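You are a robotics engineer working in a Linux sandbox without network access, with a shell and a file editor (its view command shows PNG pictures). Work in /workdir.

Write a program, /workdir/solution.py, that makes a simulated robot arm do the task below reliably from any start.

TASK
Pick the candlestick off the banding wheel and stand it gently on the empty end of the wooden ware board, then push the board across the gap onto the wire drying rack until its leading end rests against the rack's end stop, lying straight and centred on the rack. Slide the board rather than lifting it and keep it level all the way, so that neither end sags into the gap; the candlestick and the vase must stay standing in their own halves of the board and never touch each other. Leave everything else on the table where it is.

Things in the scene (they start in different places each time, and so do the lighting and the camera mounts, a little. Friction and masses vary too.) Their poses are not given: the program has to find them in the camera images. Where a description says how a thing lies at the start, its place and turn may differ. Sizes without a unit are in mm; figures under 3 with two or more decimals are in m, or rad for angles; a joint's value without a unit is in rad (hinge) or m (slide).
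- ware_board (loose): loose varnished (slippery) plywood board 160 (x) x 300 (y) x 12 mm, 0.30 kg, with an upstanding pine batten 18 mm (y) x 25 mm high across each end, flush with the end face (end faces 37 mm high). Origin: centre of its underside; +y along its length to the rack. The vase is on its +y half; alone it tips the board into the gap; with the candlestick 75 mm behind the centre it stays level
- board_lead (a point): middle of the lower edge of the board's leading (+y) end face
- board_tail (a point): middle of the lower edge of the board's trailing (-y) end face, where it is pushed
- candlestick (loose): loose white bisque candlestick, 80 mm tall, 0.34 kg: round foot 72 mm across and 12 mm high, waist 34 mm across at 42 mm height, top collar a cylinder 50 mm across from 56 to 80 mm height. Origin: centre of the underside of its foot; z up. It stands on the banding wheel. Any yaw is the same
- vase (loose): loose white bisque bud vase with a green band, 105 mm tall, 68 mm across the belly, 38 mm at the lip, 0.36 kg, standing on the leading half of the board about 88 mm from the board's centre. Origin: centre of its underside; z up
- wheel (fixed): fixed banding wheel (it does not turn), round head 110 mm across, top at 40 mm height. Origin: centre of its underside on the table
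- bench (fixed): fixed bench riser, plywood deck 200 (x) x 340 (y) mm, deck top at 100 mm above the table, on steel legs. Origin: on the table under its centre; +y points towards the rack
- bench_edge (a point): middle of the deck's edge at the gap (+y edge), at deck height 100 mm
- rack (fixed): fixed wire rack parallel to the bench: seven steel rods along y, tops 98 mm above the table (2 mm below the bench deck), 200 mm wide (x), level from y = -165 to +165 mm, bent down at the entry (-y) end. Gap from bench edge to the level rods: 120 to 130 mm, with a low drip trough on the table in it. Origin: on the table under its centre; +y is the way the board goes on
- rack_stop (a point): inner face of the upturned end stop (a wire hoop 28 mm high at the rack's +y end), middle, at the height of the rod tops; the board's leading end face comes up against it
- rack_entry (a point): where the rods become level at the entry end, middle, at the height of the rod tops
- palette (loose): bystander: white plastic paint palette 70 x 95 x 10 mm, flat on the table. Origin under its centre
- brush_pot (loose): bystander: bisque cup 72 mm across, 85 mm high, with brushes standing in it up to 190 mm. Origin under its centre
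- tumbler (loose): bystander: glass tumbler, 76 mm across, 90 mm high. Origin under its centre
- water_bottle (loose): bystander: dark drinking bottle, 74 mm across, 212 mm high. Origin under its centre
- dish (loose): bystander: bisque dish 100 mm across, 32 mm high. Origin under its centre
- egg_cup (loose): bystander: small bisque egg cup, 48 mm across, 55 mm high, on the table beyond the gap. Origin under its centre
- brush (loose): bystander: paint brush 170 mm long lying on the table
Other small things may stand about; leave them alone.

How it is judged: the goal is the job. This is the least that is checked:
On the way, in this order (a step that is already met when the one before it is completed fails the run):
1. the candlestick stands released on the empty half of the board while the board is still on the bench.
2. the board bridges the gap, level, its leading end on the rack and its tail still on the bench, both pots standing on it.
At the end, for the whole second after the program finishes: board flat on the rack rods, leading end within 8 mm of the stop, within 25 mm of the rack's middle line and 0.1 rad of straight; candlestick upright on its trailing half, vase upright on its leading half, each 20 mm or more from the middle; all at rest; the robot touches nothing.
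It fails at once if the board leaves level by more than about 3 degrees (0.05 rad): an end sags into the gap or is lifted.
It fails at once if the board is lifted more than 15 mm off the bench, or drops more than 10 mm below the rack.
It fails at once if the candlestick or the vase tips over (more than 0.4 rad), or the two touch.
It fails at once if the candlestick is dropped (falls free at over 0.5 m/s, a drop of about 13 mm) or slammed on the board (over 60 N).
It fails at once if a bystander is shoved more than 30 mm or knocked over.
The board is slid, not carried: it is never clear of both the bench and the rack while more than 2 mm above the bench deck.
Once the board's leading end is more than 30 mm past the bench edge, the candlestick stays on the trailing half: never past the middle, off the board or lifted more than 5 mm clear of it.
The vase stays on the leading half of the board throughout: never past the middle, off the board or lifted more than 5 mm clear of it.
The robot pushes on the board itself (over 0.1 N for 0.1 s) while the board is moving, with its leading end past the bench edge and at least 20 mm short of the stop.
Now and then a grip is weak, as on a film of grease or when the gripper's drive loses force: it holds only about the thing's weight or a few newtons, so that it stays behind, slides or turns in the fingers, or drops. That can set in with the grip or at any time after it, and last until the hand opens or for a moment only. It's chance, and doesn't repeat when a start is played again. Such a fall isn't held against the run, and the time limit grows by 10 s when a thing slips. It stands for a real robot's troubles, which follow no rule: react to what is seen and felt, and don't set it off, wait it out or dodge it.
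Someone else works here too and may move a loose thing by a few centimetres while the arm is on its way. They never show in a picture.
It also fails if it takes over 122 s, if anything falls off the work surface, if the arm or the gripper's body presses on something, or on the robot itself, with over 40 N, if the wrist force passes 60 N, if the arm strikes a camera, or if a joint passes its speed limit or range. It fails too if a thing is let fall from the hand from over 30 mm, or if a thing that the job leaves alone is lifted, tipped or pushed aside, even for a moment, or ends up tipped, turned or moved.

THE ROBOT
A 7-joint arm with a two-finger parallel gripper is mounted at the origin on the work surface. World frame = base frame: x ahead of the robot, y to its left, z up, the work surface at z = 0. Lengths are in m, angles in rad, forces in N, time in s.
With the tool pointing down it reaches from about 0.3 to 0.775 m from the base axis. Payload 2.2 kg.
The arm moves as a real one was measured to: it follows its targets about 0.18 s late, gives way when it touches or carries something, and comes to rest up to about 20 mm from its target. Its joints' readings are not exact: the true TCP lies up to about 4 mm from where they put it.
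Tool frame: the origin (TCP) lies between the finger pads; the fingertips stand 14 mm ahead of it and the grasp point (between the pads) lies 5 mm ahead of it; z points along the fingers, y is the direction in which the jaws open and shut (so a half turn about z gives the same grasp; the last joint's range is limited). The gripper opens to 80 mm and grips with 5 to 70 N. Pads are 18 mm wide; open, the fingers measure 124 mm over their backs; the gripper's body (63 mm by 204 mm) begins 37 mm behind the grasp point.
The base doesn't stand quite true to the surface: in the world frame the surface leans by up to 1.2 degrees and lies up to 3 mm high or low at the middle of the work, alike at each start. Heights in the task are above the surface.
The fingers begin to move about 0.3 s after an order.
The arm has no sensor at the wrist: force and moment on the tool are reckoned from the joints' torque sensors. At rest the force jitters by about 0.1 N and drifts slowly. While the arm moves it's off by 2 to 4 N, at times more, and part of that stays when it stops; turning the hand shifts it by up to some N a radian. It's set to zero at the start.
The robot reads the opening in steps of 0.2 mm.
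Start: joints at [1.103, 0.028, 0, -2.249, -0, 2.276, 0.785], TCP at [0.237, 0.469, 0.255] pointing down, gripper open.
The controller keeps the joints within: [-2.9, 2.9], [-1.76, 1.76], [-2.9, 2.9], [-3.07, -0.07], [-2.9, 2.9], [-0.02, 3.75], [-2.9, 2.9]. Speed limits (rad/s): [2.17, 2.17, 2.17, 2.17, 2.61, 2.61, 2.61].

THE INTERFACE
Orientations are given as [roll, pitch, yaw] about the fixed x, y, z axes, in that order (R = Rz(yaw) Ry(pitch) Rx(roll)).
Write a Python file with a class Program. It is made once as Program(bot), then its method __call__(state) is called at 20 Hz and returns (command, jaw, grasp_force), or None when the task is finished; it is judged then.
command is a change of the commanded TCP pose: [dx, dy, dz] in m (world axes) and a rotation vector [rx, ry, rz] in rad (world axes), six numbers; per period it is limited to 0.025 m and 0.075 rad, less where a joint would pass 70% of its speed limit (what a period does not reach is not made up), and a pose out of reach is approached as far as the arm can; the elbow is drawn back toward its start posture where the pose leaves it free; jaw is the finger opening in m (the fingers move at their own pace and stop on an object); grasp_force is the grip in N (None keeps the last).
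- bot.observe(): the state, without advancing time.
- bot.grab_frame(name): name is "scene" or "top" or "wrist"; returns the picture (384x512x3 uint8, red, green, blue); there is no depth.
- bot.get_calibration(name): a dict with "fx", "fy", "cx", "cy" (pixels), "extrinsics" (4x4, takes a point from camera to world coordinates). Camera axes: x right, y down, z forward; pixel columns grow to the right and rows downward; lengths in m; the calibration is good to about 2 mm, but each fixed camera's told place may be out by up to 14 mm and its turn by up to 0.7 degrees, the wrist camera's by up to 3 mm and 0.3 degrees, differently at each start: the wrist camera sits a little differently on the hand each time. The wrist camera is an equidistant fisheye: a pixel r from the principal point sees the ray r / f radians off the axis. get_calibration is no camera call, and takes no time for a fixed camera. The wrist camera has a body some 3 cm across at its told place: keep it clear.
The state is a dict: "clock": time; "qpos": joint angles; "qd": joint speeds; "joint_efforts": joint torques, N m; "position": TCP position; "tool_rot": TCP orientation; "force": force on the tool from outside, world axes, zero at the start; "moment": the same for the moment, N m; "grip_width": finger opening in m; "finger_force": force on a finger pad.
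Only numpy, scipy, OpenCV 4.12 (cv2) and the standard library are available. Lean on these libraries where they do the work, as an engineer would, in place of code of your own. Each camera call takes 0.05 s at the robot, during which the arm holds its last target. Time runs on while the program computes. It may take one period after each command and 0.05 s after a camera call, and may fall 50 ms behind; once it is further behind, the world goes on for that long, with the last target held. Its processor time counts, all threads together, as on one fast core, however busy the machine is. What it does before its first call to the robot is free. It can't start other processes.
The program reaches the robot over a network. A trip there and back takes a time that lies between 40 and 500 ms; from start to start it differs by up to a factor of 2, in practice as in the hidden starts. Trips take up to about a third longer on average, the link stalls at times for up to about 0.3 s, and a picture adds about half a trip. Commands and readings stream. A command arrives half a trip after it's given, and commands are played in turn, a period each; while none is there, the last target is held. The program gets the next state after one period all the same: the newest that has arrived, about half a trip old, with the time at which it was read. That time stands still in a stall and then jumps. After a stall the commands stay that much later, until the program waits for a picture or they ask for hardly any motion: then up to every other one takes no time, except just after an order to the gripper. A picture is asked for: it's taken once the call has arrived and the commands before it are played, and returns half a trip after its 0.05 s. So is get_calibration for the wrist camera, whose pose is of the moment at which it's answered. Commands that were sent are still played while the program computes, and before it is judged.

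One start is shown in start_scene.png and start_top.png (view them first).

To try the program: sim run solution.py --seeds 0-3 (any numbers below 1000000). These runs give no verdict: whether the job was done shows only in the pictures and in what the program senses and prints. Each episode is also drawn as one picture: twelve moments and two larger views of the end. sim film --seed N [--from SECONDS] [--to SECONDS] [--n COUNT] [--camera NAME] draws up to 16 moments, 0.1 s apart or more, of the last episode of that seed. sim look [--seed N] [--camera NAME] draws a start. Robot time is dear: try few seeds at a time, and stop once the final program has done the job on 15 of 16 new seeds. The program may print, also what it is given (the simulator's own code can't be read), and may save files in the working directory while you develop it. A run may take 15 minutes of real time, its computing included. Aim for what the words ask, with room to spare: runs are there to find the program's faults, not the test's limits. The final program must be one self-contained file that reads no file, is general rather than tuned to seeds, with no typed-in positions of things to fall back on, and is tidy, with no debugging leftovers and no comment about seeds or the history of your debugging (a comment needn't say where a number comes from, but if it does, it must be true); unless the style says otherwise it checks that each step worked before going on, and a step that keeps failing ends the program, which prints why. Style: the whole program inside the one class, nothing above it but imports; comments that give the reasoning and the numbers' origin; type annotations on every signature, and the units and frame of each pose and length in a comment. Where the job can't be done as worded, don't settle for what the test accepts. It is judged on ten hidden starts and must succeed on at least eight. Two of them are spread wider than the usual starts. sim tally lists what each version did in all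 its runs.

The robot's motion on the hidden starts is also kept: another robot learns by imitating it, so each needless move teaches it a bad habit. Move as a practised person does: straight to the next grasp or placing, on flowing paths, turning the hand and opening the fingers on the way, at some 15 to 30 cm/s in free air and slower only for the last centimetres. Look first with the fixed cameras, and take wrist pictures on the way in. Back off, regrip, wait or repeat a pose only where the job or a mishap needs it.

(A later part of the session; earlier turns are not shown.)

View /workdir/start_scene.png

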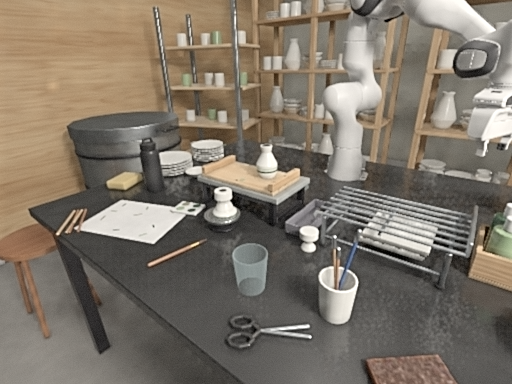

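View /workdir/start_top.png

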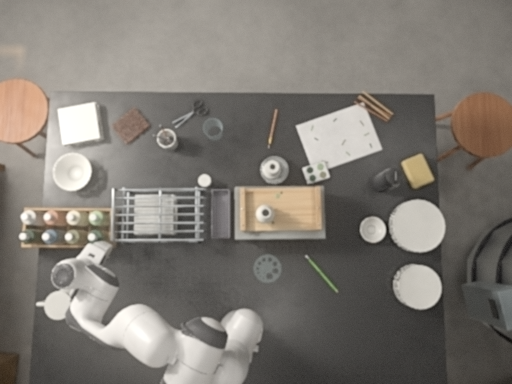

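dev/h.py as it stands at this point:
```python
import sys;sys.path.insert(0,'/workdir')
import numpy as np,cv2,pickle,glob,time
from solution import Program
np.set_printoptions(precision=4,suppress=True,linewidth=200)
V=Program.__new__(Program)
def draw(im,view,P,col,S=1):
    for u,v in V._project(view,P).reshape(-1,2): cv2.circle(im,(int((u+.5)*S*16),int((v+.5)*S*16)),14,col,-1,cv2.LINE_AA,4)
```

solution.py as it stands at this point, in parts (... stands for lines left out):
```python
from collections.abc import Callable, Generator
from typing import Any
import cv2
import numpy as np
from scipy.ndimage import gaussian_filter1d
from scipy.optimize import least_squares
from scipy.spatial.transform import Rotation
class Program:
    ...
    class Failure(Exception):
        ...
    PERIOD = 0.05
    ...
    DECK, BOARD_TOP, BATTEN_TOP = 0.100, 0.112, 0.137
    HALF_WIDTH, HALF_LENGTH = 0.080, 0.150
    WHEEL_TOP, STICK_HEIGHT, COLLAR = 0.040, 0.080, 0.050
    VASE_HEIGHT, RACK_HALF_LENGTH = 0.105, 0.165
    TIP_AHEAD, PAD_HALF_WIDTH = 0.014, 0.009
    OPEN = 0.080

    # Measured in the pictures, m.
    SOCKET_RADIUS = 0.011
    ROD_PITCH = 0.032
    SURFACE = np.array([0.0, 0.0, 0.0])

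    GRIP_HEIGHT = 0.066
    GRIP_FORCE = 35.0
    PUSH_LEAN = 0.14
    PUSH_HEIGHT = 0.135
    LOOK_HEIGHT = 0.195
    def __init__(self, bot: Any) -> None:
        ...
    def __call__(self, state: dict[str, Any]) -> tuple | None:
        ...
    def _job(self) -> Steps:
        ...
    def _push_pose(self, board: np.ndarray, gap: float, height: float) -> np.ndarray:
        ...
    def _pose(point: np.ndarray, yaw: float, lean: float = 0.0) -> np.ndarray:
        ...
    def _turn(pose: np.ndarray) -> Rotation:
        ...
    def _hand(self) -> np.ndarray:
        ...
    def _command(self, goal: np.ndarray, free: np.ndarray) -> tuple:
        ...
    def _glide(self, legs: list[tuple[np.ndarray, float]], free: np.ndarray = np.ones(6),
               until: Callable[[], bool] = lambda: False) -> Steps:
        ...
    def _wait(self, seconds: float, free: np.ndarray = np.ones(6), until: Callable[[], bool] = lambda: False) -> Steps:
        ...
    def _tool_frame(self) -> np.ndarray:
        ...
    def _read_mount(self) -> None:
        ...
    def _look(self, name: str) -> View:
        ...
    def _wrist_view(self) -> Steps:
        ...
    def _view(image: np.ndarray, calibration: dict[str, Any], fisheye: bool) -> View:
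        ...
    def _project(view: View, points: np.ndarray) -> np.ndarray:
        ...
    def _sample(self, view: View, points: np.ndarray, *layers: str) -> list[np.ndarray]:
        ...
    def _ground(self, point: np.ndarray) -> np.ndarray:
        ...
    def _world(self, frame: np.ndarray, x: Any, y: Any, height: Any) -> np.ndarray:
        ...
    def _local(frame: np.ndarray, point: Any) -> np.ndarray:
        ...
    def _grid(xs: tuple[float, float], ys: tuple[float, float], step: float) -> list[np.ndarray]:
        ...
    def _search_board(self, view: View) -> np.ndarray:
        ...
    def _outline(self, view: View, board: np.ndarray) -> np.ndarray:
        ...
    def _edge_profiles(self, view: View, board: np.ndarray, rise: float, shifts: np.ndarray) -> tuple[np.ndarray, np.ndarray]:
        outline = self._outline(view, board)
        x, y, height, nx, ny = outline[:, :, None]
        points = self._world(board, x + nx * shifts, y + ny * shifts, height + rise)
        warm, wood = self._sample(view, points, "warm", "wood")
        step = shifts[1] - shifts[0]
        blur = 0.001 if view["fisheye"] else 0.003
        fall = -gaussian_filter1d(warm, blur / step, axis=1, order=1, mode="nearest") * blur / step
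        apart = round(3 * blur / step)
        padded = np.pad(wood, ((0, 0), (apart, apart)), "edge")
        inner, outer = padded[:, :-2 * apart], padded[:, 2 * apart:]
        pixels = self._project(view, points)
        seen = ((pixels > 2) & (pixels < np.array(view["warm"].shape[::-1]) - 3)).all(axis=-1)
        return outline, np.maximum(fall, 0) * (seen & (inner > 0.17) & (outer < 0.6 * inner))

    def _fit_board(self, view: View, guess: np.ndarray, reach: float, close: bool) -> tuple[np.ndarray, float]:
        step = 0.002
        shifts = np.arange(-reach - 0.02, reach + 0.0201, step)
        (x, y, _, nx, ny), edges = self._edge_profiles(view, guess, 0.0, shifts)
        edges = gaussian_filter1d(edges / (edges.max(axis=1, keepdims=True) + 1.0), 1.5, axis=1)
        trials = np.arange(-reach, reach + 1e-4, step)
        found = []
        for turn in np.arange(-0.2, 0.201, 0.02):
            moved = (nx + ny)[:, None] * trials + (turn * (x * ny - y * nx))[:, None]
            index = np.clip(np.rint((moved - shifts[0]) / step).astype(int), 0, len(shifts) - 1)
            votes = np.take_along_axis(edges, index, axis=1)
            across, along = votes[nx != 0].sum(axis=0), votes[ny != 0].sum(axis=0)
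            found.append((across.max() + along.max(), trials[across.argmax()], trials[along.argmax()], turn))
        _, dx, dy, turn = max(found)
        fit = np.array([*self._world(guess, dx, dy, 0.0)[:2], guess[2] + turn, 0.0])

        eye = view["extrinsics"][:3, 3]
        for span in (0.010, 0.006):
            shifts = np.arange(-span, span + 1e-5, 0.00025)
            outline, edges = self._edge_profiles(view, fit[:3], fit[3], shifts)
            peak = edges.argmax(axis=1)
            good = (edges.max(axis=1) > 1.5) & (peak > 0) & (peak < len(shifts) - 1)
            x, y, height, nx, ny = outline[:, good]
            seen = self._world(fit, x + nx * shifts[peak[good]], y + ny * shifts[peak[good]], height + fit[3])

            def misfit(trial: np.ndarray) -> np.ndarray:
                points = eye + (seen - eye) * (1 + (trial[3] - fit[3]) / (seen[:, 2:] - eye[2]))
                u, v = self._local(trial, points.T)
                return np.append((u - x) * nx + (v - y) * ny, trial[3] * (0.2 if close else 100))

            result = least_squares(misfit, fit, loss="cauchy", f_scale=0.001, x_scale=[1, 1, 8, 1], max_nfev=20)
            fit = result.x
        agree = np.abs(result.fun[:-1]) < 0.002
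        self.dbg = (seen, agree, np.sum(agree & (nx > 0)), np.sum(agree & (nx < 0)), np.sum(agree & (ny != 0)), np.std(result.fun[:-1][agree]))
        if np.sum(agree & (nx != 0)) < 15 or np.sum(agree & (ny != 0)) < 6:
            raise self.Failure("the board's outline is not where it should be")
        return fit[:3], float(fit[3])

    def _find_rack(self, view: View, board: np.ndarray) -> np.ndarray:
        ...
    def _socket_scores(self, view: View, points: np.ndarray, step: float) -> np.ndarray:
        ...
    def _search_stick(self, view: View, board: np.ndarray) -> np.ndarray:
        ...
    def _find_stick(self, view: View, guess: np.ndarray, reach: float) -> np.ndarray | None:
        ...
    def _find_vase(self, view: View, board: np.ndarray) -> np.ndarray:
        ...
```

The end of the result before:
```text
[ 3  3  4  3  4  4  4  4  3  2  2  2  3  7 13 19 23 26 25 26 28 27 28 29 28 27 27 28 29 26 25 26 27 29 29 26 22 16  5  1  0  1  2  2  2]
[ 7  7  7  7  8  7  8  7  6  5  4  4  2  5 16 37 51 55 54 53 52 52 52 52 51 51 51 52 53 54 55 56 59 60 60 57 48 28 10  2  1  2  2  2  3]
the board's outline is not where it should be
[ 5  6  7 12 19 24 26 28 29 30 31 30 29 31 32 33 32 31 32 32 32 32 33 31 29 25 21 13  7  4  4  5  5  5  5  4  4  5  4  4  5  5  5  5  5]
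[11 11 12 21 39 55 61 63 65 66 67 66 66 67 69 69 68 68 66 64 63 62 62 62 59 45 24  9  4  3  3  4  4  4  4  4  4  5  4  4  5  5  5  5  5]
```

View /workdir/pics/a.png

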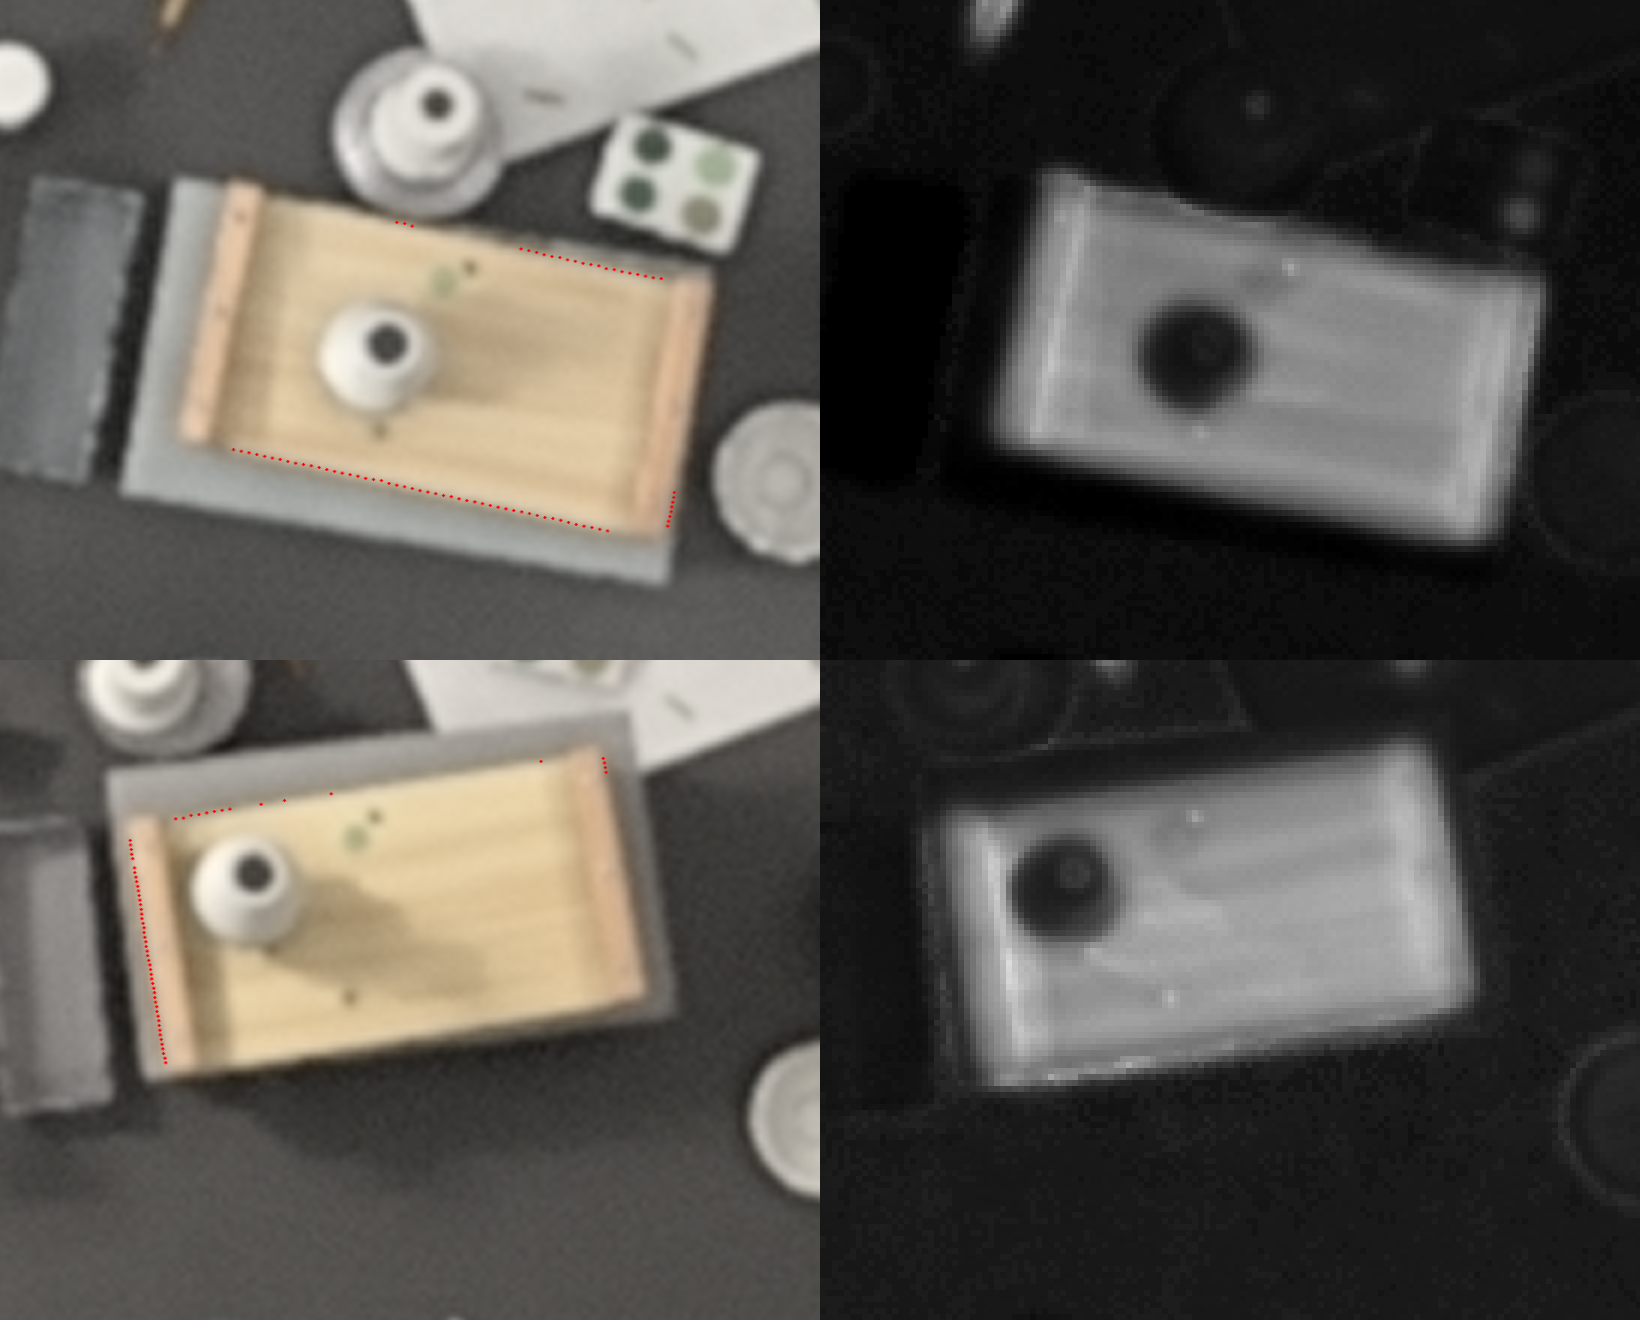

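```bash
cd /workdir; python3 - <<'E'
s=open('solution.py').read()
a=s.index('        points = self._world(board, x + nx * shifts');b=s.index('    def _fit_board')
s=s[:a]+'''        points = self._world(board, x + nx * shifts, y + ny * shifts, height + rise)
        blur = 0.001 if view["fisheye"] else 0.003
        apart = self._world(board, 5 * blur * nx, 5 * blur * ny, 0.0) - self._world(board, 0.0, 0.0, 0.0)
        warm, = self._sample(view, points, "warm")
        inner, = self._sample(view, points - apart, "wood")
        outer, = self._sample(view, points + apart, "wood")
        sigma = blur / (shifts[1] - shifts[0])
        fall = -sigma * gaussian_filter1d(warm, sigma, axis=1, order=1, mode="nearest")
        pixels = self._project(view, points)
        seen = ((pixels > 2) & (pixels < np.array(view["warm"].shape[::-1]) - 3)).all(axis=-1)
        return outline, np.maximum(fall, 0) * (seen & (inner - outer > 0.08) & (outer < 0.65 * inner))

'''+s[b:]
open('solution.py','w').write(s)
E
python3 dev/t4.py
```

View /workdir/pics/a0.png

```text
0 [49.     49.     83.      0.0005] rack [ 0.007  -0.4854] -0.050 [42.1 16.1  7.7] [0.47 0.37 0.01] [-0.008  0.044] 0.13
1 [49.     49.     98.      0.0002] rack [-0.002 -0.451] -0.000 [77.4 18.2  7.1] [0.43 0.2  0.02] [0.02  0.052] 0.13
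2 [49.     49.     98.      0.0002] rack [-0.0028 -0.4609] 0.020 [33.  21.   9.9] [0.47 0.17 0.01] [0.008 0.042] 0.12
3 [49.     49.     98.      0.0002] rack [ 0.0056 -0.4592] 0.060 [32.5 28.6  9.9] [0.47 0.16 0.02] [-0.006  0.066] 0.11
4 [49.     49.     98.      0.0002] rack [-0.0006 -0.45  ] -0.010 [32.2 24.9  9.6] [0.46 0.07 0.01] [0.   0.07] 0.12
5 [49.     49.     98.      0.0002] rack [ 0.0044 -0.4516] 0.040 [55.6 14.2  9.2] [0.48 0.27 0.02] [-0.006  0.076] 0.12
6 [49.     49.     98.      0.0003] rack [-0.0202 -0.4538] 0.030 [55.9 15.7  7.1] [0.44 0.14 0.01] [-0.032  0.082] 0.11
7 [49.     49.     98.      0.0003] rack [ 0.0006 -0.467 ] 0.010 [41.  19.3  7.9] [0.49 0.23 0.01] [0.012 0.064] 0.12
8 [49.     49.     98.      0.0003] rack [-0.0146 -0.473 ] -0.010 [43.4 22.6 11. ] [0.47 0.28 0.02] [0.014 0.026] 0.12
9 [49.     49.     98.      0.0002] rack [-0.0156 -0.4546] 0.040 [38.2 21.9  8.1] [0.47 0.23 0.01] [0.024 0.08 ] 0.11
10 [49.     49.     98.      0.0002] rack [ 0.0056 -0.4502] 0.060 [30.7 22.3  8.3] [0.47 0.19 0.01] [0.008 0.056] 0.12
11 [49.     49.     98.      0.0002] rack [ 0.0104 -0.4676] 0.040 [44.5 28.4 10.1] [0.47 0.28 0.02] [-0.004  0.056] 0.13
12 [49.     49.     98.      0.0002] rack [-0.01  -0.466] -0.000 [82.7 17.   7.7] [0.45 0.14 0.01] [-0.004  0.074] 0.13
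13 [49.     49.     98.      0.0002] rack [-0.0066 -0.465 ] -0.010 [63.4 19.4 10. ] [0.45 0.15 0.01] [0.01  0.034] 0.12
14 [49.     49.     98.      0.0002] rack [ 0.0046 -0.458 ] 0.010 [58.1 14.6  7.4] [0.48 0.17 0.01] [0.01  0.046] 0.13
15 [49.     49.     98.      0.0002] rack [ 0.001  -0.4434] 0.050 [67.2 14.8  8. ] [0.44 0.1  0.01] [0.024 0.046] 0.12
16 [49.     49.     98.      0.0002] rack [-0.0124 -0.4472] 0.060 [72.4 16.   7.8] [0.49 0.2  0.01] [0.01  0.046] 0.12
17 [49.     49.     98.      0.0003] rack [-0.0076 -0.4502] -0.060 [38.4 14.3  6.5] [0.48 0.21 0.01] [0.002 0.078] 0.11
18 [49.     49.     98.      0.0002] rack [ 0.0084 -0.4482] -0.060 [41.8 21.2  8.2] [0.46 0.13 0.02] [-0.024  0.02 ] 0.11
19 [49.     49.     98.      0.0002] rack [ 0.0032 -0.4589] 0.020 [33.2 18.2  9.2] [0.47 0.17 0.01] [0.002 0.07 ] 0.11
20 [49.     49.     98.      0.0002] rack [-0.0036 -0.4696] 0.040 [47.1 26.6 10.5] [0.48 0.16 0.01] [0.002 0.078] 0.11
21 [49.     49.     98.      0.0002] rack [ 0.0132 -0.4789] 0.020 [34.4 12.5  8. ] [0.45 0.18 0.01] [0.018 0.056] 0.11
22 [49.     49.     98.      0.0003] rack [-0.0002 -0.4728] 0.030 [47.1 13.4  7.5] [0.48 0.2  0.01] [-0.004  0.05 ] 0.11
23 [49.     49.     98.      0.0002] rack [-0.0126 -0.463 ] -0.010 [48.2 20.6  8.8] [0.49 0.13 0.02] [0.008 0.052] 0.11
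24 [49.     49.     98.      0.0003] rack [ 0.0146 -0.475 ] 0.010 [46.  18.2 10.1] [0.5  0.3  0.01] [0.004 0.024] 0.11
25 [49.     49.     98.      0.0002] rack [ 0.0046 -0.446 ] 0.010 [48.1 18.6  7. ] [0.42 0.12 0.01] [-0.024  0.06 ] 0.12
26 [49.     49.     98.      0.0003] rack [ 0.0148 -0.4589] -0.020 [41.1 21.8  9. ] [0.47 0.19 0.02] [0.    0.038] 0.12
27 [49.     49.     98.      0.0003] rack [ 0.0088 -0.4539] -0.020 [49.4 23.   9. ] [0.47 0.22 0.01] [0.022 0.036] 0.12
28 [49.     49.     98.      0.0003] rack [ 0.0148 -0.4649] -0.020 [58.9 21.1  8.6] [0.47 0.25 0.01] [0.022 0.088] 0.12
29 [49.     49.     97.      0.0003] rack [ 0.0262 -0.4488] -0.030 [38.1 23.2  9.6] [0.5  0.24 0.02] [-0.016  0.054] 0.12
30 [49.     49.     98.      0.0002] rack [ 0.0104 -0.4676] 0.040 [82.9 14.8  8.2] [0.46 0.23 0.01] [0.016 0.062] 0.12
31 [49.     49.     98.      0.0002] rack [ 0.0076 -0.4646] -0.040 [38.5 26.5 10.6] [0.46 0.18 0.01] [-0.012  0.078] 0.12
32 [49.     49.     98.      0.0004] rack [ 0.0046 -0.459 ] 0.010 [39.  12.8  9.6] [0.5  0.27 0.02] [-0.026  0.04 ] 0.12
33 [49.     49.     98.      0.0002] rack [-0.0142 -0.4688] 0.030 [44.4 13.9  8. ] [0.48 0.09 0.01] [-0.014  0.07 ] 0.12
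34 [49.     49.     98.      0.0002] rack [ 0.0076 -0.4692] 0.060 [35.9 20.4  8.6] [0.45 0.22 0.  ] [0.004 0.038] 0.11
35 [49.     49.     98.      0.0002] rack [ 0.019  -0.4644] -0.050 [45.  15.4  8.6] [0.44 0.12 0.01] [-0.006  0.056] 0.12
36 [49.     49.     98.      0.0003] rack [ 0.0022 -0.4588] -0.030 [32.2 20.7 10. ] [0.48 0.16 0.01] [0.028 0.08 ] 0.11
37 [49.     49.     98.      0.0003] rack [-0.007  -0.4764] -0.050 [30.4 12.7  6.3] [0.5  0.24 0.02] [-0.002  0.056] 0.11
38 [49.     49.     98.      0.0002] rack [ 0.0006 -0.453 ] 0.010 [60.6 15.4  6.8] [0.46 0.13 0.01] [-0.002  0.042] 0.12
39 [49.     49.     98.      0.0003] rack [-0.008 -0.468] -0.000 [46.6 21.   9. ] [0.48 0.14 0.01] [0.008 0.06 ] 0.12
40 [49.     49.     98.      0.0002] rack [ 0.0028 -0.4739] -0.020 [54.5 14.7  8.9] [0.45 0.32 0.01] [0.01  0.046] 0.11
41 [49.     49.     98.      0.0003] rack [-0.0058 -0.4669] 0.070 [36.1 12.9 10.2] [0.43 0.13 0.01] [0.024 0.032] 0.12
42 [49.     49.     98.      0.0002] rack [ 0.0102 -0.4648] -0.030 [54.4 10.1  6. ] [0.43 0.15 0.01] [0.014 0.05 ] 0.12
43 [49.     49.     77.      0.0005] rack [-0.005  -0.4744] -0.050 [33.8 15.5  9.7] [0.45 0.21 0.02] [-0.008  0.052] 0.13
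44 [43.     49.     98.      0.0003] rack [ 0.021  -0.4564] -0.050 [42.  25.1  9.1] [0.48 0.16 0.01] [0.002 0.074] 0.11
45 [48.     49.     98.      0.0004] rack [ 0.0054 -0.468 ] -0.010 [40.5 14.4  7.5] [0.48 0.18 0.01] [0.028 0.076] 0.12
46 [49.     49.     98.      0.0003] rack [ 0.0064 -0.4686] 0.040 [33.  24.8 10.2] [0.47 0.19 0.02] [-0.022  0.032] 0.12
47 [49.     49.     98.      0.0003] rack [-0.0006 -0.454 ] -0.010 [54.7 17.8  8.3] [0.5  0.08 0.01] [-0.012  0.064] 0.12
48 [49.     49.     98.      0.0003] rack [-0.0052 -0.4739] -0.020 [40.3 21.8 10. ] [0.46 0.3  0.01] [-0.034  0.084] 0.12
49 [49.     49.     98.      0.0002] rack [-0.0008 -0.4519] 0.020 [34.9 25.8  8.6] [0.44 0.16 0.01] [0.008 0.07 ] 0.12
50 [49.     49.     98.      0.0004] rack [ 0.0002 -0.4759] 0.070 [43.8 17.2  9.9] [0.46 0.28 0.01] [-0.024  0.058] 0.13
51 [49.     49.     98.      0.0002] rack [-0.0144 -0.4512] 0.060 [45.4 19.1  7. ] [0.47 0.21 0.01] [0.022 0.058] 0.12
52 [49.     49.     98.      0.0003] rack [-0.0116 -0.4772] -0.060 [59.2 18.7  8.9] [0.49 0.34 0.01] [-0.014  0.078] 0.11
53 [49.     49.     98.      0.0002] rack [ 0.0104 -0.4656] 0.040 [41.9 22.5  9.7] [0.48 0.16 0.01] [-0.006  0.07 ] 0.12
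54 [49.     49.     98.      0.0003] rack [-0.0072 -0.4699] -0.020 [33.6 19.4  7.9] [0.44 0.21 0.01] [-0.002  0.032] 0.12
55 [49.     49.     98.      0.0002] rack [-0.0098 -0.4649] 0.070 [38.5 21.7  8.2] [0.46 0.16 0.02] [-0.018  0.066] 0.11
56 [49.     49.     98.      0.0003] rack [ 0.0162 -0.4649] 0.070 [42.5 24.  11.1] [0.46 0.18 0.01] [0.016 0.026] 0.12
57 [49.     49.     98.      0.0002] rack [ 0.0172 -0.4509] 0.020 [34.9 24.7 10.2] [0.48 0.09 0.01] [-0.01   0.044] 0.12
58 [49.     49.     98.      0.0003] rack [ 0.0106 -0.456 ] 0.010 [59.3 16.1  7.4] [0.42 0.17 0.01] [-0.01   0.084] 0.11
59 [49.     49.     97.      0.0003] rack [-0.0162 -0.4699] -0.070 [26.5 15.5 10. ] [0.47 0.19 0.02] [0.02  0.048] 0.12
[ 0.5126 -0.152   0.16  ] [ 0.6928 -0.0728  0.12  ]
W0 [ 0.0768 -0.0188 -0.0786]
Wa [ 0.0769 -0.0187 -0.0787]
Wa [ 0.7027 -0.0967  0.1321] (np.float32(0.42914277), np.float64(0.011583358450210891), np.float64(7.440422326445394e-05))
Wa (array([ 0.5064, -0.1772,  0.109 ]), -0.00967274262520983) (np.int64(38), np.int64(8), np.int64(49), np.float64(0.0006450269071236134)) 0.01817631721496582
W1 [ 0.0768 -0.0188 -0.0786]
W1 [ 0.7062 -0.0942  0.1297] (np.float32(0.3955055), np.float64(0.011878628169891993), np.float64(7.154735942085152e-05))
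W2 [ 0.0768 -0.0188 -0.0786]
W2 [ 0.7064 -0.0936  0.129 ] (np.float32(0.3885843), np.float64(0.0119362621817998), np.float64(0.00010590899768574309))
W3 [ 0.0769 -0.0187 -0.0786]
W3 [ 0.6968 -0.1104  0.1281] (np.float32(0.27399018), np.float64(0.011485767334775614), np.float64(6.626003228277569e-05))
W3 (array([ 0.522 , -0.1835,  0.1256]), 0.003257022784998503) (np.int64(42), np.int64(44), np.int64(30), np.float64(0.0009074066888530223)) 0.018289804458618164
W3b [ 0.0768 -0.0188 -0.0786]
W3b (array([ 0.5219, -0.1797,  0.1257]), 0.0009492883969459602) (np.int64(28), np.int64(38), np.int64(16), np.float64(0.0006663625751064392)) 0.019583702087402344
T2 (array([ 0.5136, -0.1517,  0.154 ]), 2.5635122594791435e-07) (np.int64(33), np.int64(7), np.int64(79), np.float64(0.00046719861635174074)) 0.014637947082519531
W4 [ 0.0769 -0.0187 -0.0786]
W4 (array([ 0.5223, -0.1837,  0.137 ]), -0.0005566253220377199) (np.int64(29), np.int64(26), np.int64(46), np.float64(0.0004631650592688576)) 0.01548910140991211
W5 [ 0.0768 -0.0188 -0.0786]
```

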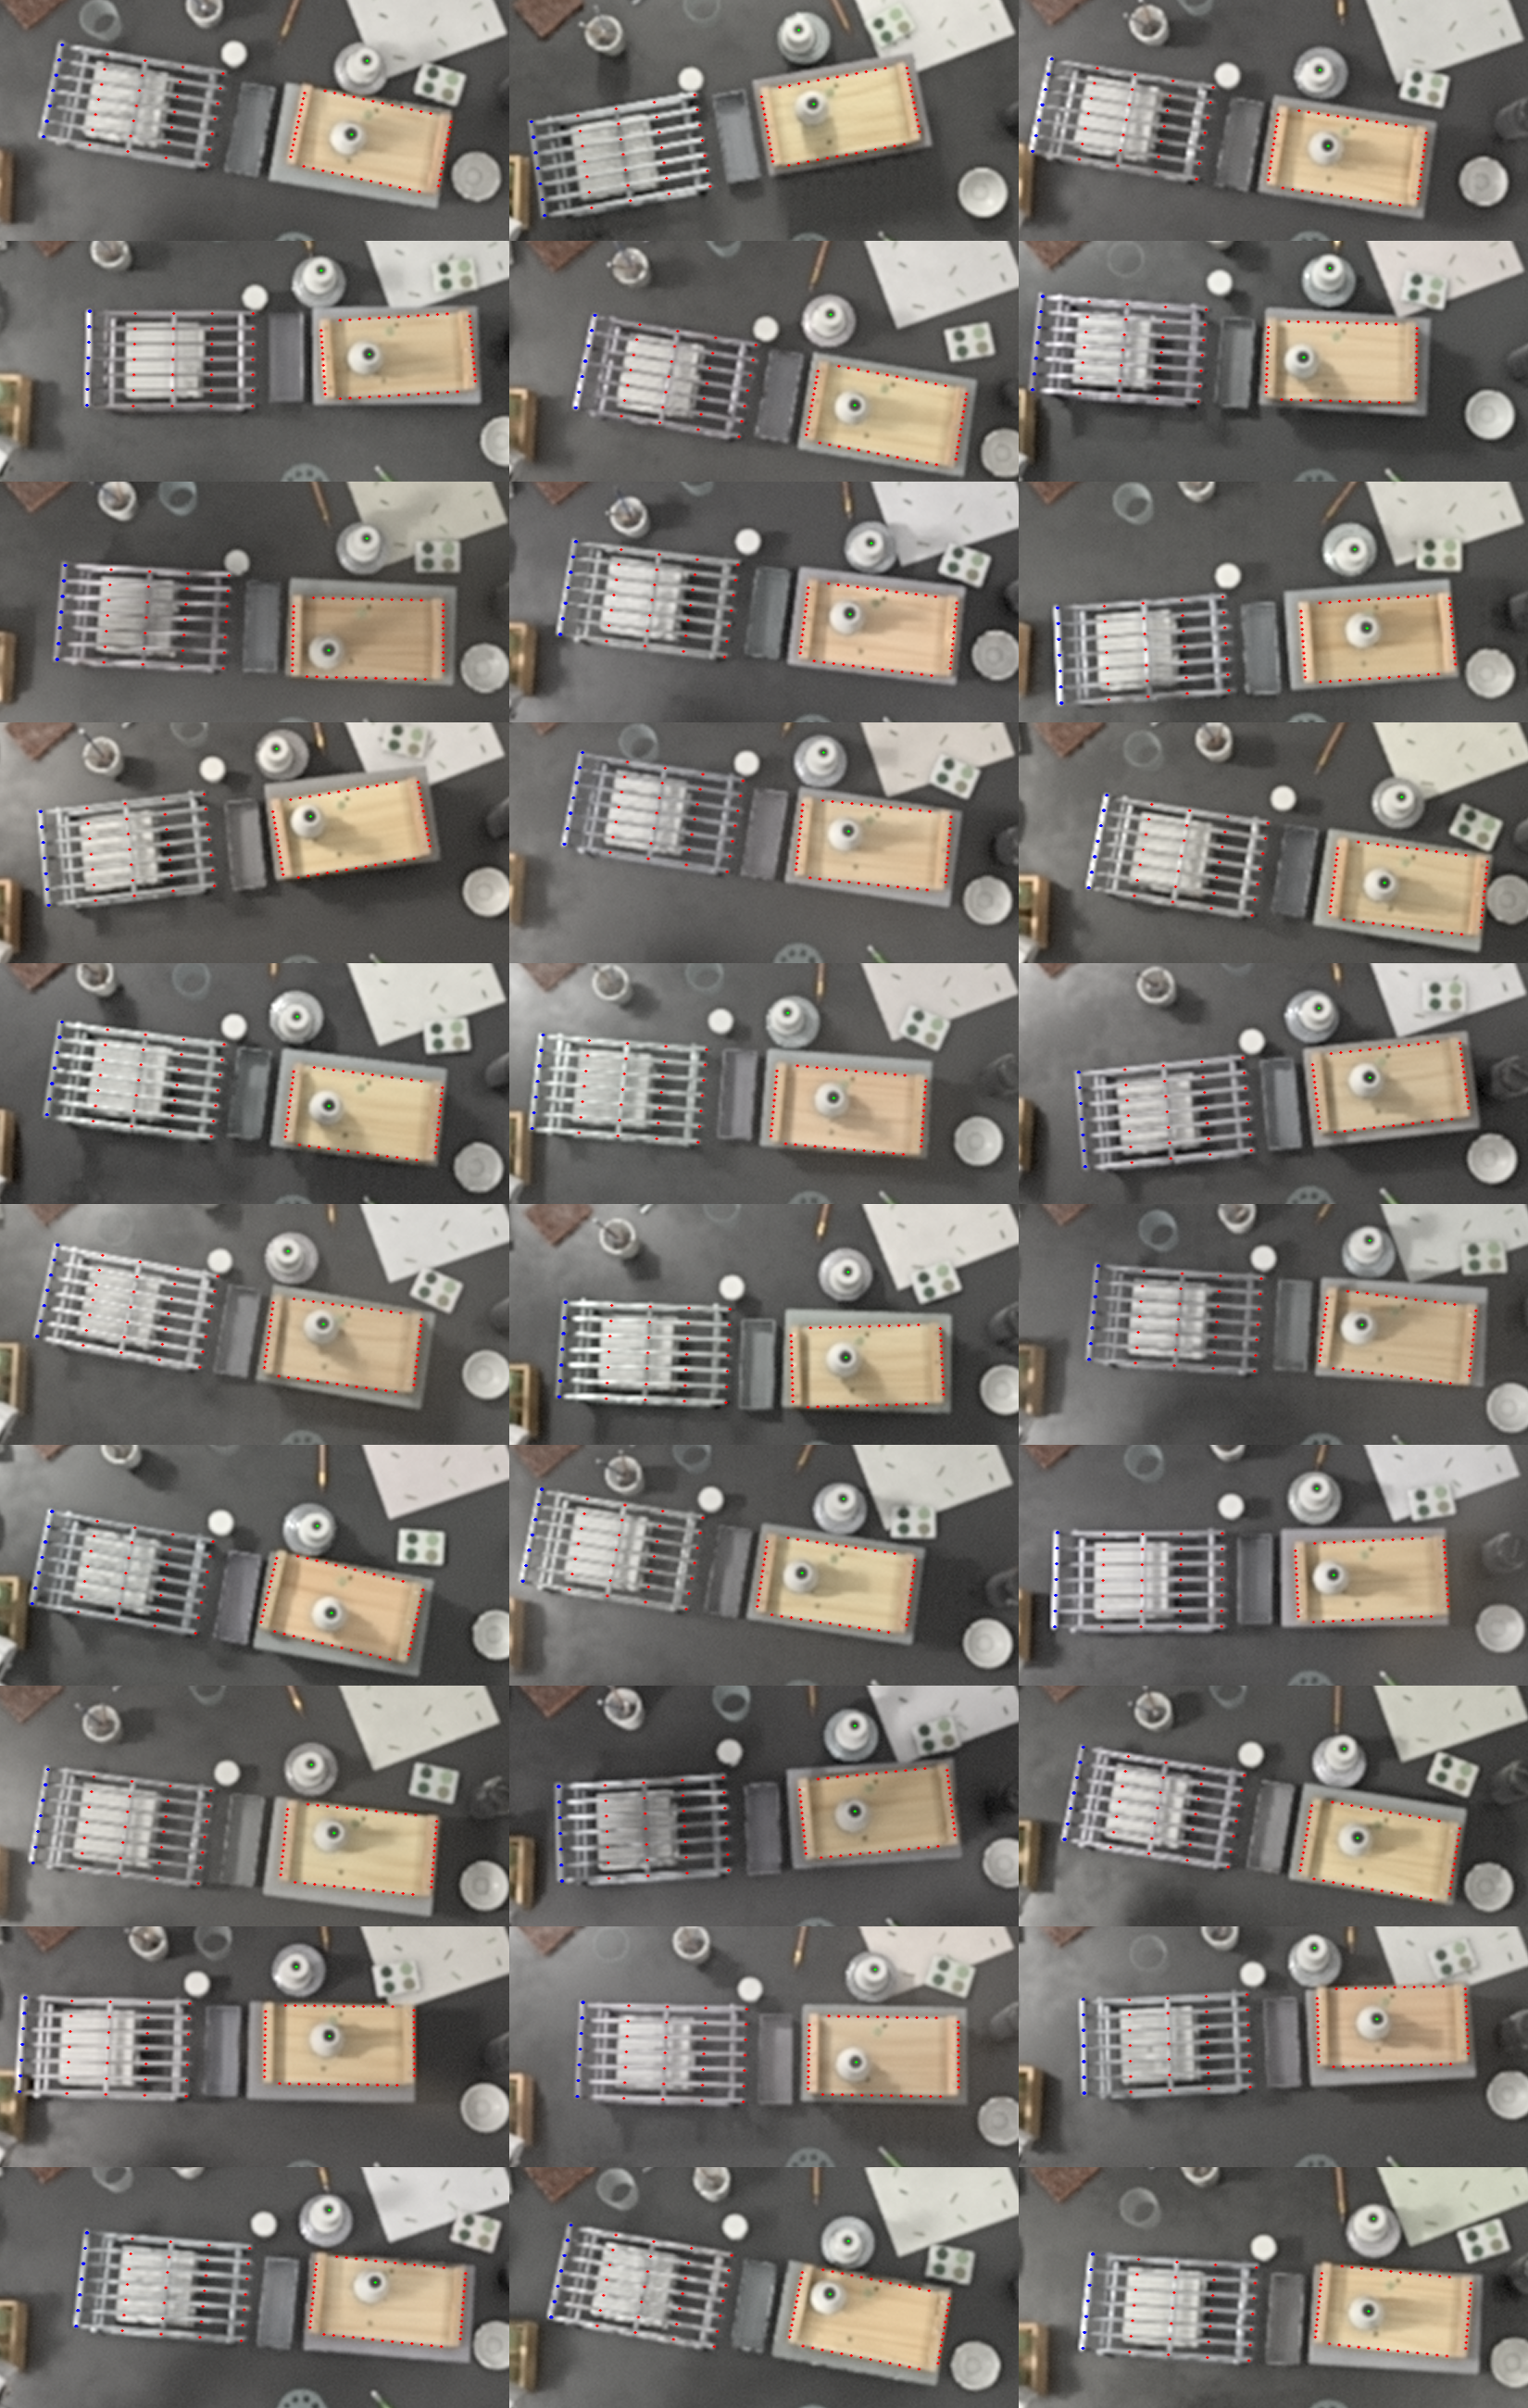

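```bash
cd /workdir; cat > dev/t6.py <<'E'
from h import *
log,pics=pickle.load(open('data/p1.pkl','rb'))
out=[]
for tag,n,im,c,st in pics:
    if tag not in('W0','W1','W3','W4','Wa','W5'): continue
    v=V._view(im,c,True);V.state=st;T=V._tool_frame();S=2
    o=cv2.resize(im[...,::-1],None,fx=S,fy=S,interpolation=cv2.INTER_CUBIC)
    w=st['grip_width']/2
    P=np.array([[x,s*w,z] for s in(-1,1) for x in np.linspace(-.009,.009,7) for z in(.014,-.004)])
    draw(o,v,P@T[:3,:3].T+T[:3,3],(0,0,255),S)
    b=np.array([.5223,-.1837,.137])
    x,y,h,_,_=V._outline(v,b);draw(o,v,V._world(b,x,y,h),(255,0,0),S)
    a=np.linspace(0,6.28,40)
    for r in(.011,.025): draw(o,v,np.c_[.7062+r*np.cos(a),-.0942+r*np.sin(a),a*0+.12],(0,255,0),S)
    out.append(o)
cv2.imwrite('pics/a.png',np.vstack([np.hstack(out[i:i+2]) for i in (0,2,4)]))
print(np.linalg.inv(T)@c['extrinsics'])
E
python3 dev/t6.py
```

View /workdir/pics/a.png

```text
[[-0.9696  0.1966 -0.1459 -0.0014]
 [-0.216  -0.9674  0.1322 -0.2023]
 [-0.1152  0.1597  0.9804 -1.535 ]
 [ 0.      0.      0.      1.    ]]
```

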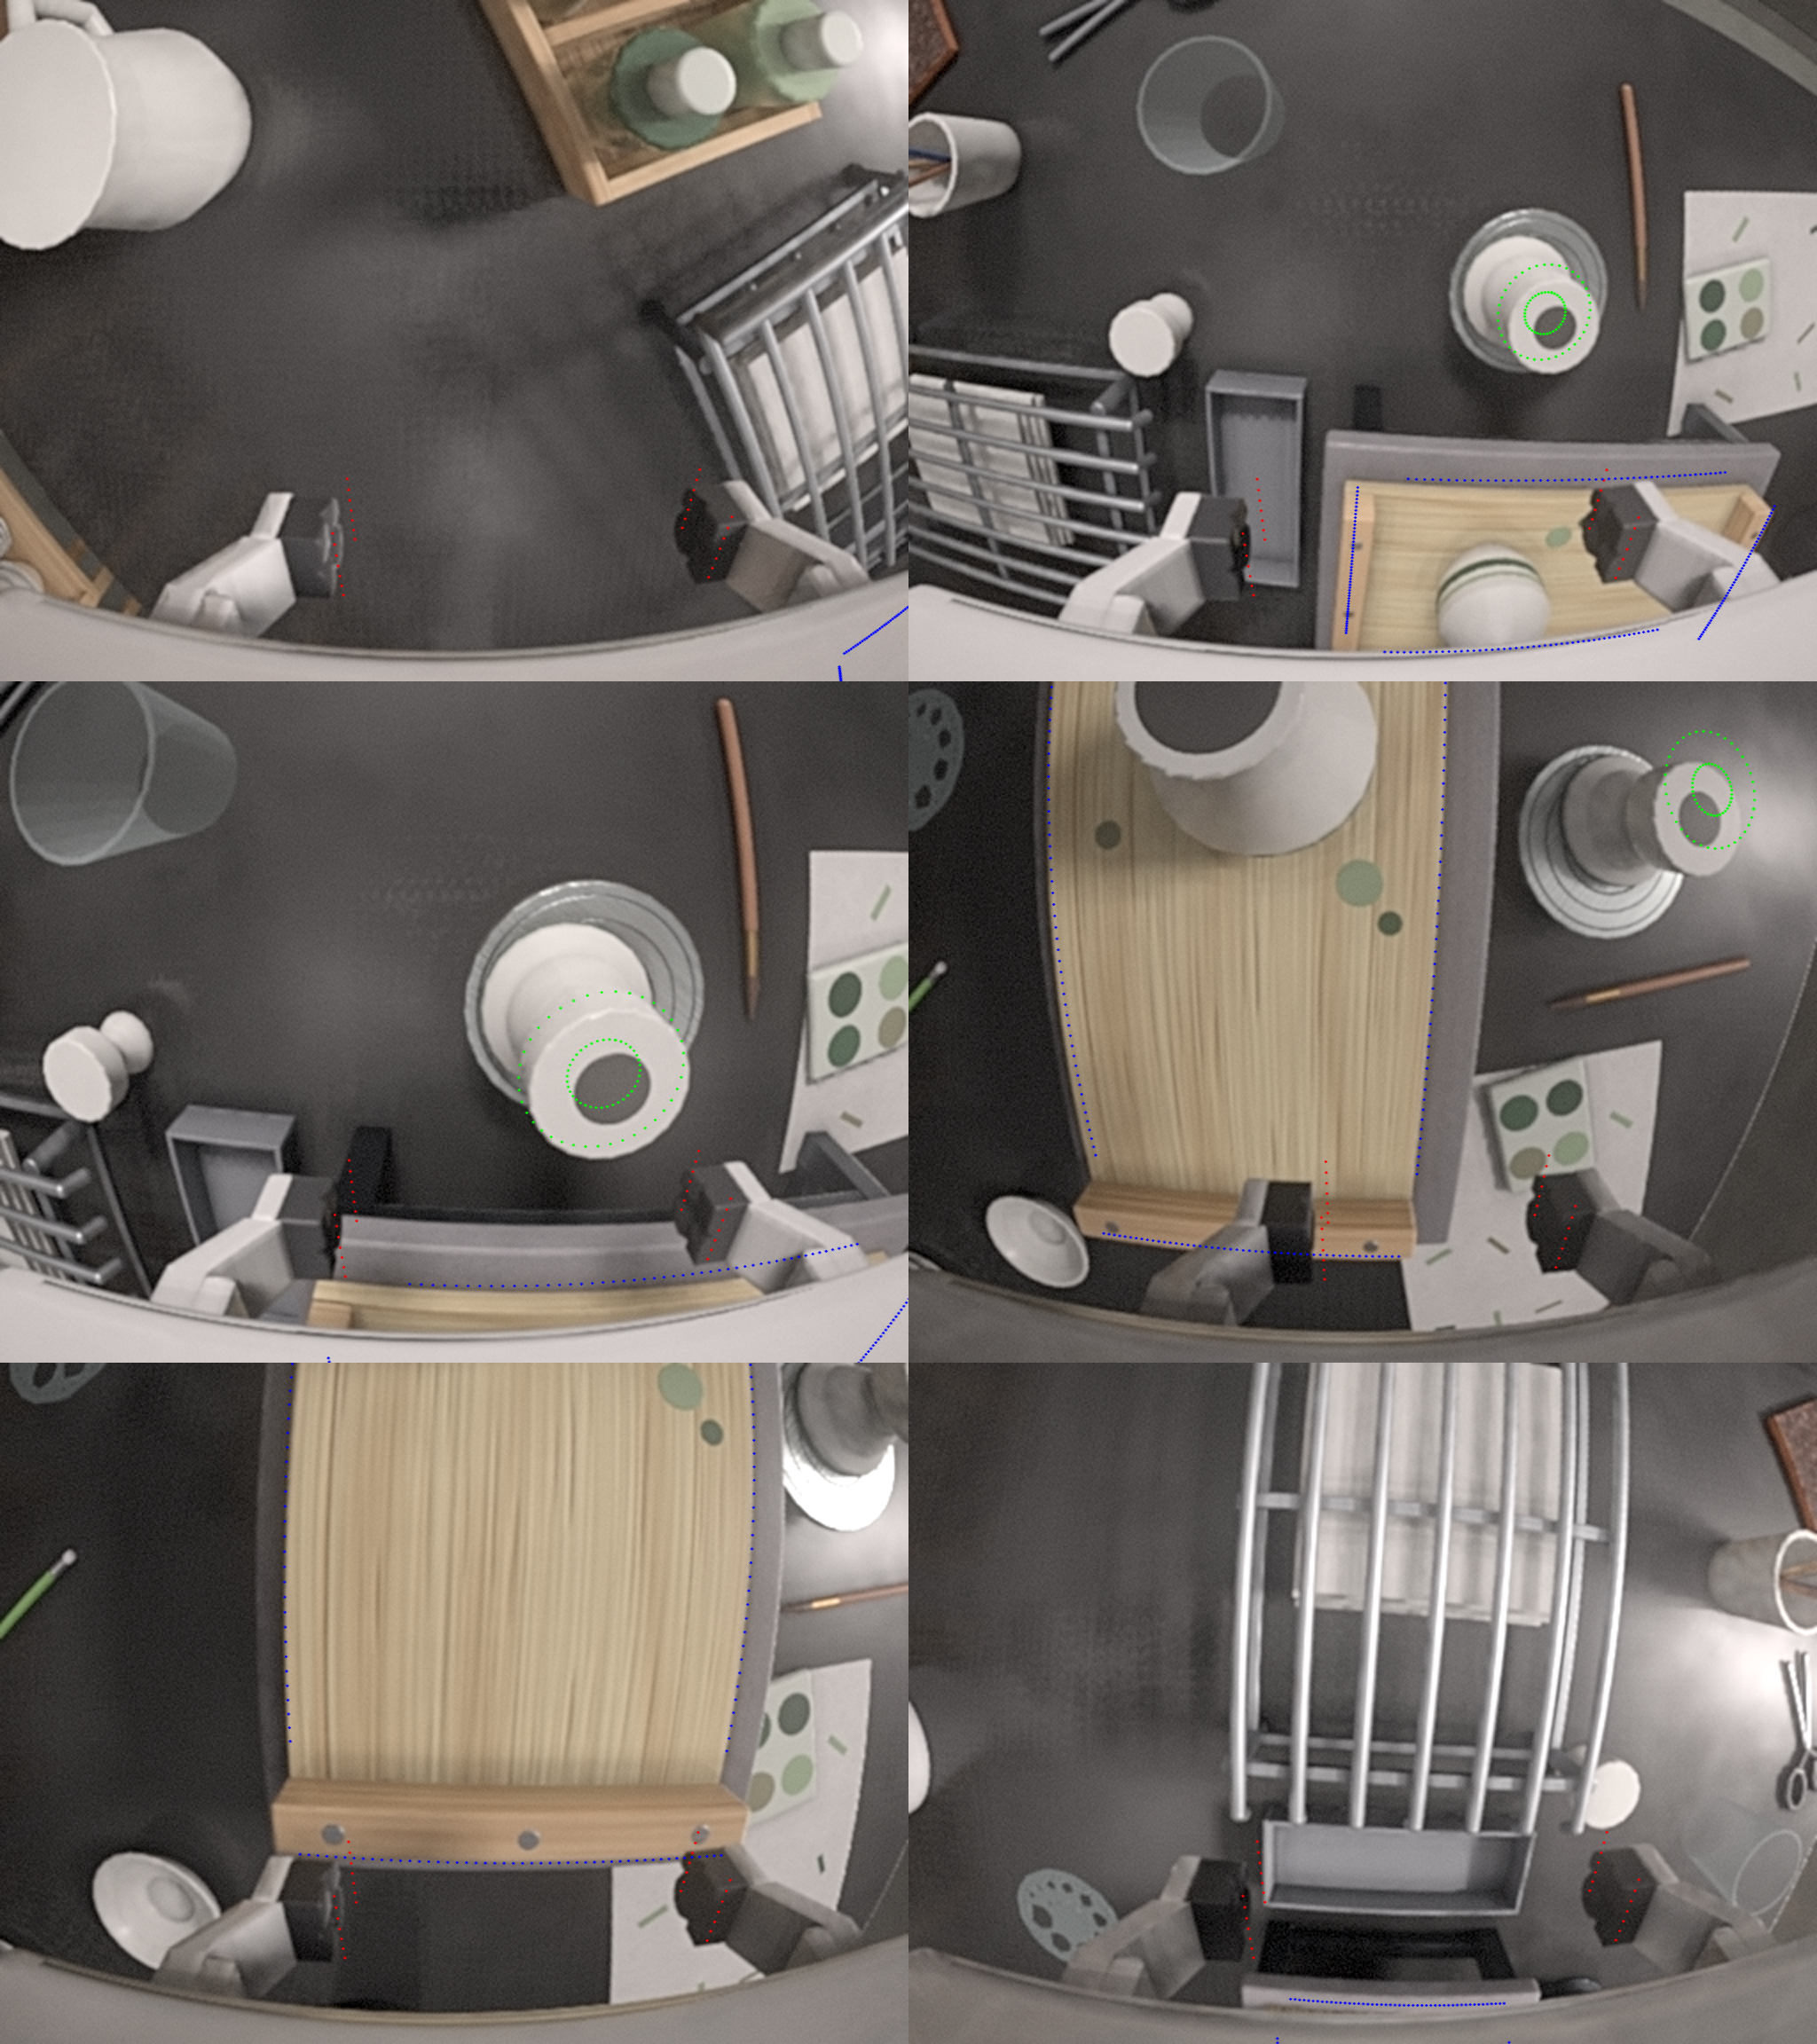

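```bash
cd /workdir; sed -i 's/SOCKET_RADIUS = 0.011/SOCKET_RADIUS = 0.012/' solution.py; cat > dev/t7.py <<'E'
from h import *
from scipy.optimize import least_squares
from scipy.spatial.transform import Rotation as R
log,pics=pickle.load(open('data/p1.pkl','rb'))
views={};
for tag,n,im,c,st in pics:
    if n=='wrist' and tag!='W0':
        v=V._view(im,c,True);V.state=st;v['T']=V._tool_frame();v['im']=im;views[tag]=v
# rough points, display px of the overlay (scale 1817/1024), refined by blob centroid
k=1024/1817
def q(tag,u,v):
    o={'Wa':(512,0),'W1':(0,384),'W3':(512,384),'W4':(0,768),'W5':(512,768)}[tag];return tag,(u*k-o[0],v*k-o[1])
pts={'sock':[q('Wa',1555,325),q('W1',612,1088),q('W3',1700,818),('W2',(352,246))],
'g1':[q('Wa',1559,537),q('W3',1359,883),q('W4',680,1387),('W3b',(390,123))],
'g2':[q('W3',1390,923),q('W4',712,1433),('W3b',(406,152))],
'g3':[q('W3',1107,834),('W3b',(199,71))],
'p1':[q('Wa',1712,296),q('W1',845,994),q('W3',1563,1098),q('W4',795,1714)],
'p2':[q('Wa',1714,333),q('W1',845,1045),q('W3',1519,1110)],
'p3':[q('Wa',1751,285),q('W3',1573,1149),q('W4',797,1775)],
's1':[q('W3',1112,1228),q('W4',333,1834)],'s2':[q('W3',1370,1246),q('W4',529,1839),('W3b',(279,365))],
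'egg':[q('Wa',1143,341),q('W1',85,1073),q('W5',1607,1794)]}
names=list(pts)
def ray(v,uv):
    d=(np.array(uv)-[v['cx'],v['cy']])/v['fx'];t=np.linalg.norm(d)
    return v['extrinsics'][:3,:3]@np.r_[d/t*np.sin(t),np.cos(t)]
X0=[]
for n in names:
    A=np.zeros((3,3));b=np.zeros(3)
    for t,uv in pts[n]:
        r=ray(views[t],uv);M=np.eye(3)-np.outer(r,r);A+=M;b+=M@views[t]['extrinsics'][:3,3]
    X0.append(np.linalg.solve(A,b))
M0=np.linalg.inv(views['W1']['T'])@views['W1']['extrinsics'];print(M0)
def res(p,w):
    D=np.eye(4);D[:3,:3]=R.from_rotvec(p[3:6]).as_matrix()@M0[:3,:3];D[:3,3]=M0[:3,3]+p[:3]
    X=p[7:].reshape(-1,3);o=[]
    for n,x in zip(names,X):
        for t,uv in pts[n]:
            v=dict(views[t]);v['extrinsics']=v['T']@D;v['fx']*=1+p[6];v['fy']*=1+p[6];o+=list(V._project(v,x)-uv)
    return np.r_[o,p[:7]*w]
for w in ([1e6]*7,[300]*3+[1e6]*4,[300]*3+[30]*3+[1e6],[300]*3+[30]*4):
    r=least_squares(res,np.r_[np.zeros(7),np.ravel(X0)],args=(np.array(w),));print(r.x[:7],np.std(r.fun[:-7]))
    print(dict(zip(names,r.x[7:].reshape(-1,3))))
print(r.fun.round(1))
E
python3 dev/t7.py
```

```text
[[-0.0001 -0.9345 -0.356   0.0768]
 [ 1.     -0.     -0.0001 -0.0188]
 [ 0.0001 -0.356   0.9345 -0.0786]
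 [ 0.      0.      0.      1.    ]]
[ 0.  0. -0. -0.  0. -0. -0.] 6.776627020855902
{'sock': array([ 0.7006, -0.1017,  0.1166]), 'g1': array([ 0.5698, -0.1667,  0.114 ]), 'g2': array([ 0.5856, -0.1802,  0.1112]), 'g3': array([ 0.4697, -0.1591,  0.1167]), 'p1': array([ 0.7303, -0.2889,  0.0106]), 'p2': array([ 0.7002, -0.3011,  0.0137]), 'p3': array([ 0.7488, -0.3272,  0.0152]), 's1': array([ 0.4838, -0.325 ,  0.1488]), 's2': array([ 0.5783, -0.3881,  0.062 ]), 'egg': array([0.6204, 0.1256, 0.0485])}
[ 0.0053  0.0034 -0.0095  0.      0.     -0.      0.    ] 6.4823438712286165
{'sock': array([ 0.7065, -0.1021,  0.1273]), 'g1': array([ 0.5729, -0.1617,  0.1234]), 'g2': array([ 0.5886, -0.1747,  0.1199]), 'g3': array([ 0.4724, -0.1534,  0.1265]), 'p1': array([ 0.7348, -0.2856,  0.0215]), 'p2': array([ 0.7055, -0.299 ,  0.0242]), 'p3': array([ 0.7526, -0.3233,  0.025 ]), 's1': array([ 0.4861, -0.321 ,  0.1572]), 's2': array([ 0.5811, -0.3833,  0.071 ]), 'egg': array([0.6243, 0.1266, 0.0541])}
[-0.0044  0.0153 -0.0134  0.0424  0.0317 -0.0091  0.    ] 6.2659214275695385
{'sock': array([ 0.7061, -0.1062,  0.1338]), 'g1': array([ 0.5782, -0.1644,  0.1242]), 'g2': array([ 0.5931, -0.1776,  0.122 ]), 'g3': array([ 0.4818, -0.1578,  0.1431]), 'p1': array([ 0.7361, -0.2843,  0.014 ]), 'p2': array([ 0.7073, -0.2987,  0.0154]), 'p3': array([ 0.7563, -0.3227,  0.0121]), 's1': array([ 0.4949, -0.3239,  0.1625]), 's2': array([ 0.585 , -0.3819,  0.0708]), 'egg': array([0.6177, 0.1293, 0.0552])}
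[-0.0034  0.0147 -0.0137  0.0381  0.0324 -0.0078  0.0112] 6.266518687383255
{'sock': array([ 0.7062, -0.1061,  0.132 ]), 'g1': array([ 0.5783, -0.1639,  0.1222]), 'g2': array([ 0.5931, -0.1772,  0.1204]), 'g3': array([ 0.481 , -0.1572,  0.1393]), 'p1': array([ 0.7357, -0.2841,  0.0117]), 'p2': array([ 0.707 , -0.298 ,  0.0135]), 'p3': array([ 0.7557, -0.3224,  0.0098]), 's1': array([ 0.494 , -0.3248,  0.1582]), 's2': array([ 0.585 , -0.382 ,  0.0676]), 'egg': array([0.6182, 0.129 , 0.0513])}
[  1.5   2.   -1.1   0.    0.5   0.7  -0.3  -0.9   2.6  -1.7   1.5   0.9  -0.1  -3.   -1.8   0.3   2.1   1.    0.1  -1.9  -1.8   0.6   0.3   1.5  -0.1  -1.   -0.1   0.3  -2.    0.3   0.5   0.7   0.7
   1.2  -0.1   0.7  -1.6  -0.2   0.8   1.5  -0.7  -0.3  -1.3  -0.3   1.2   0.8   1.5   1.5  -0.9  -1.  -30.9  -5.5  10.   22.8  16.6 -21.8   1.    0.8   0.4   0.3   1.5  -1.1  -1.    4.4  -4.1   1.1
   1.   -0.2   0.3]
```

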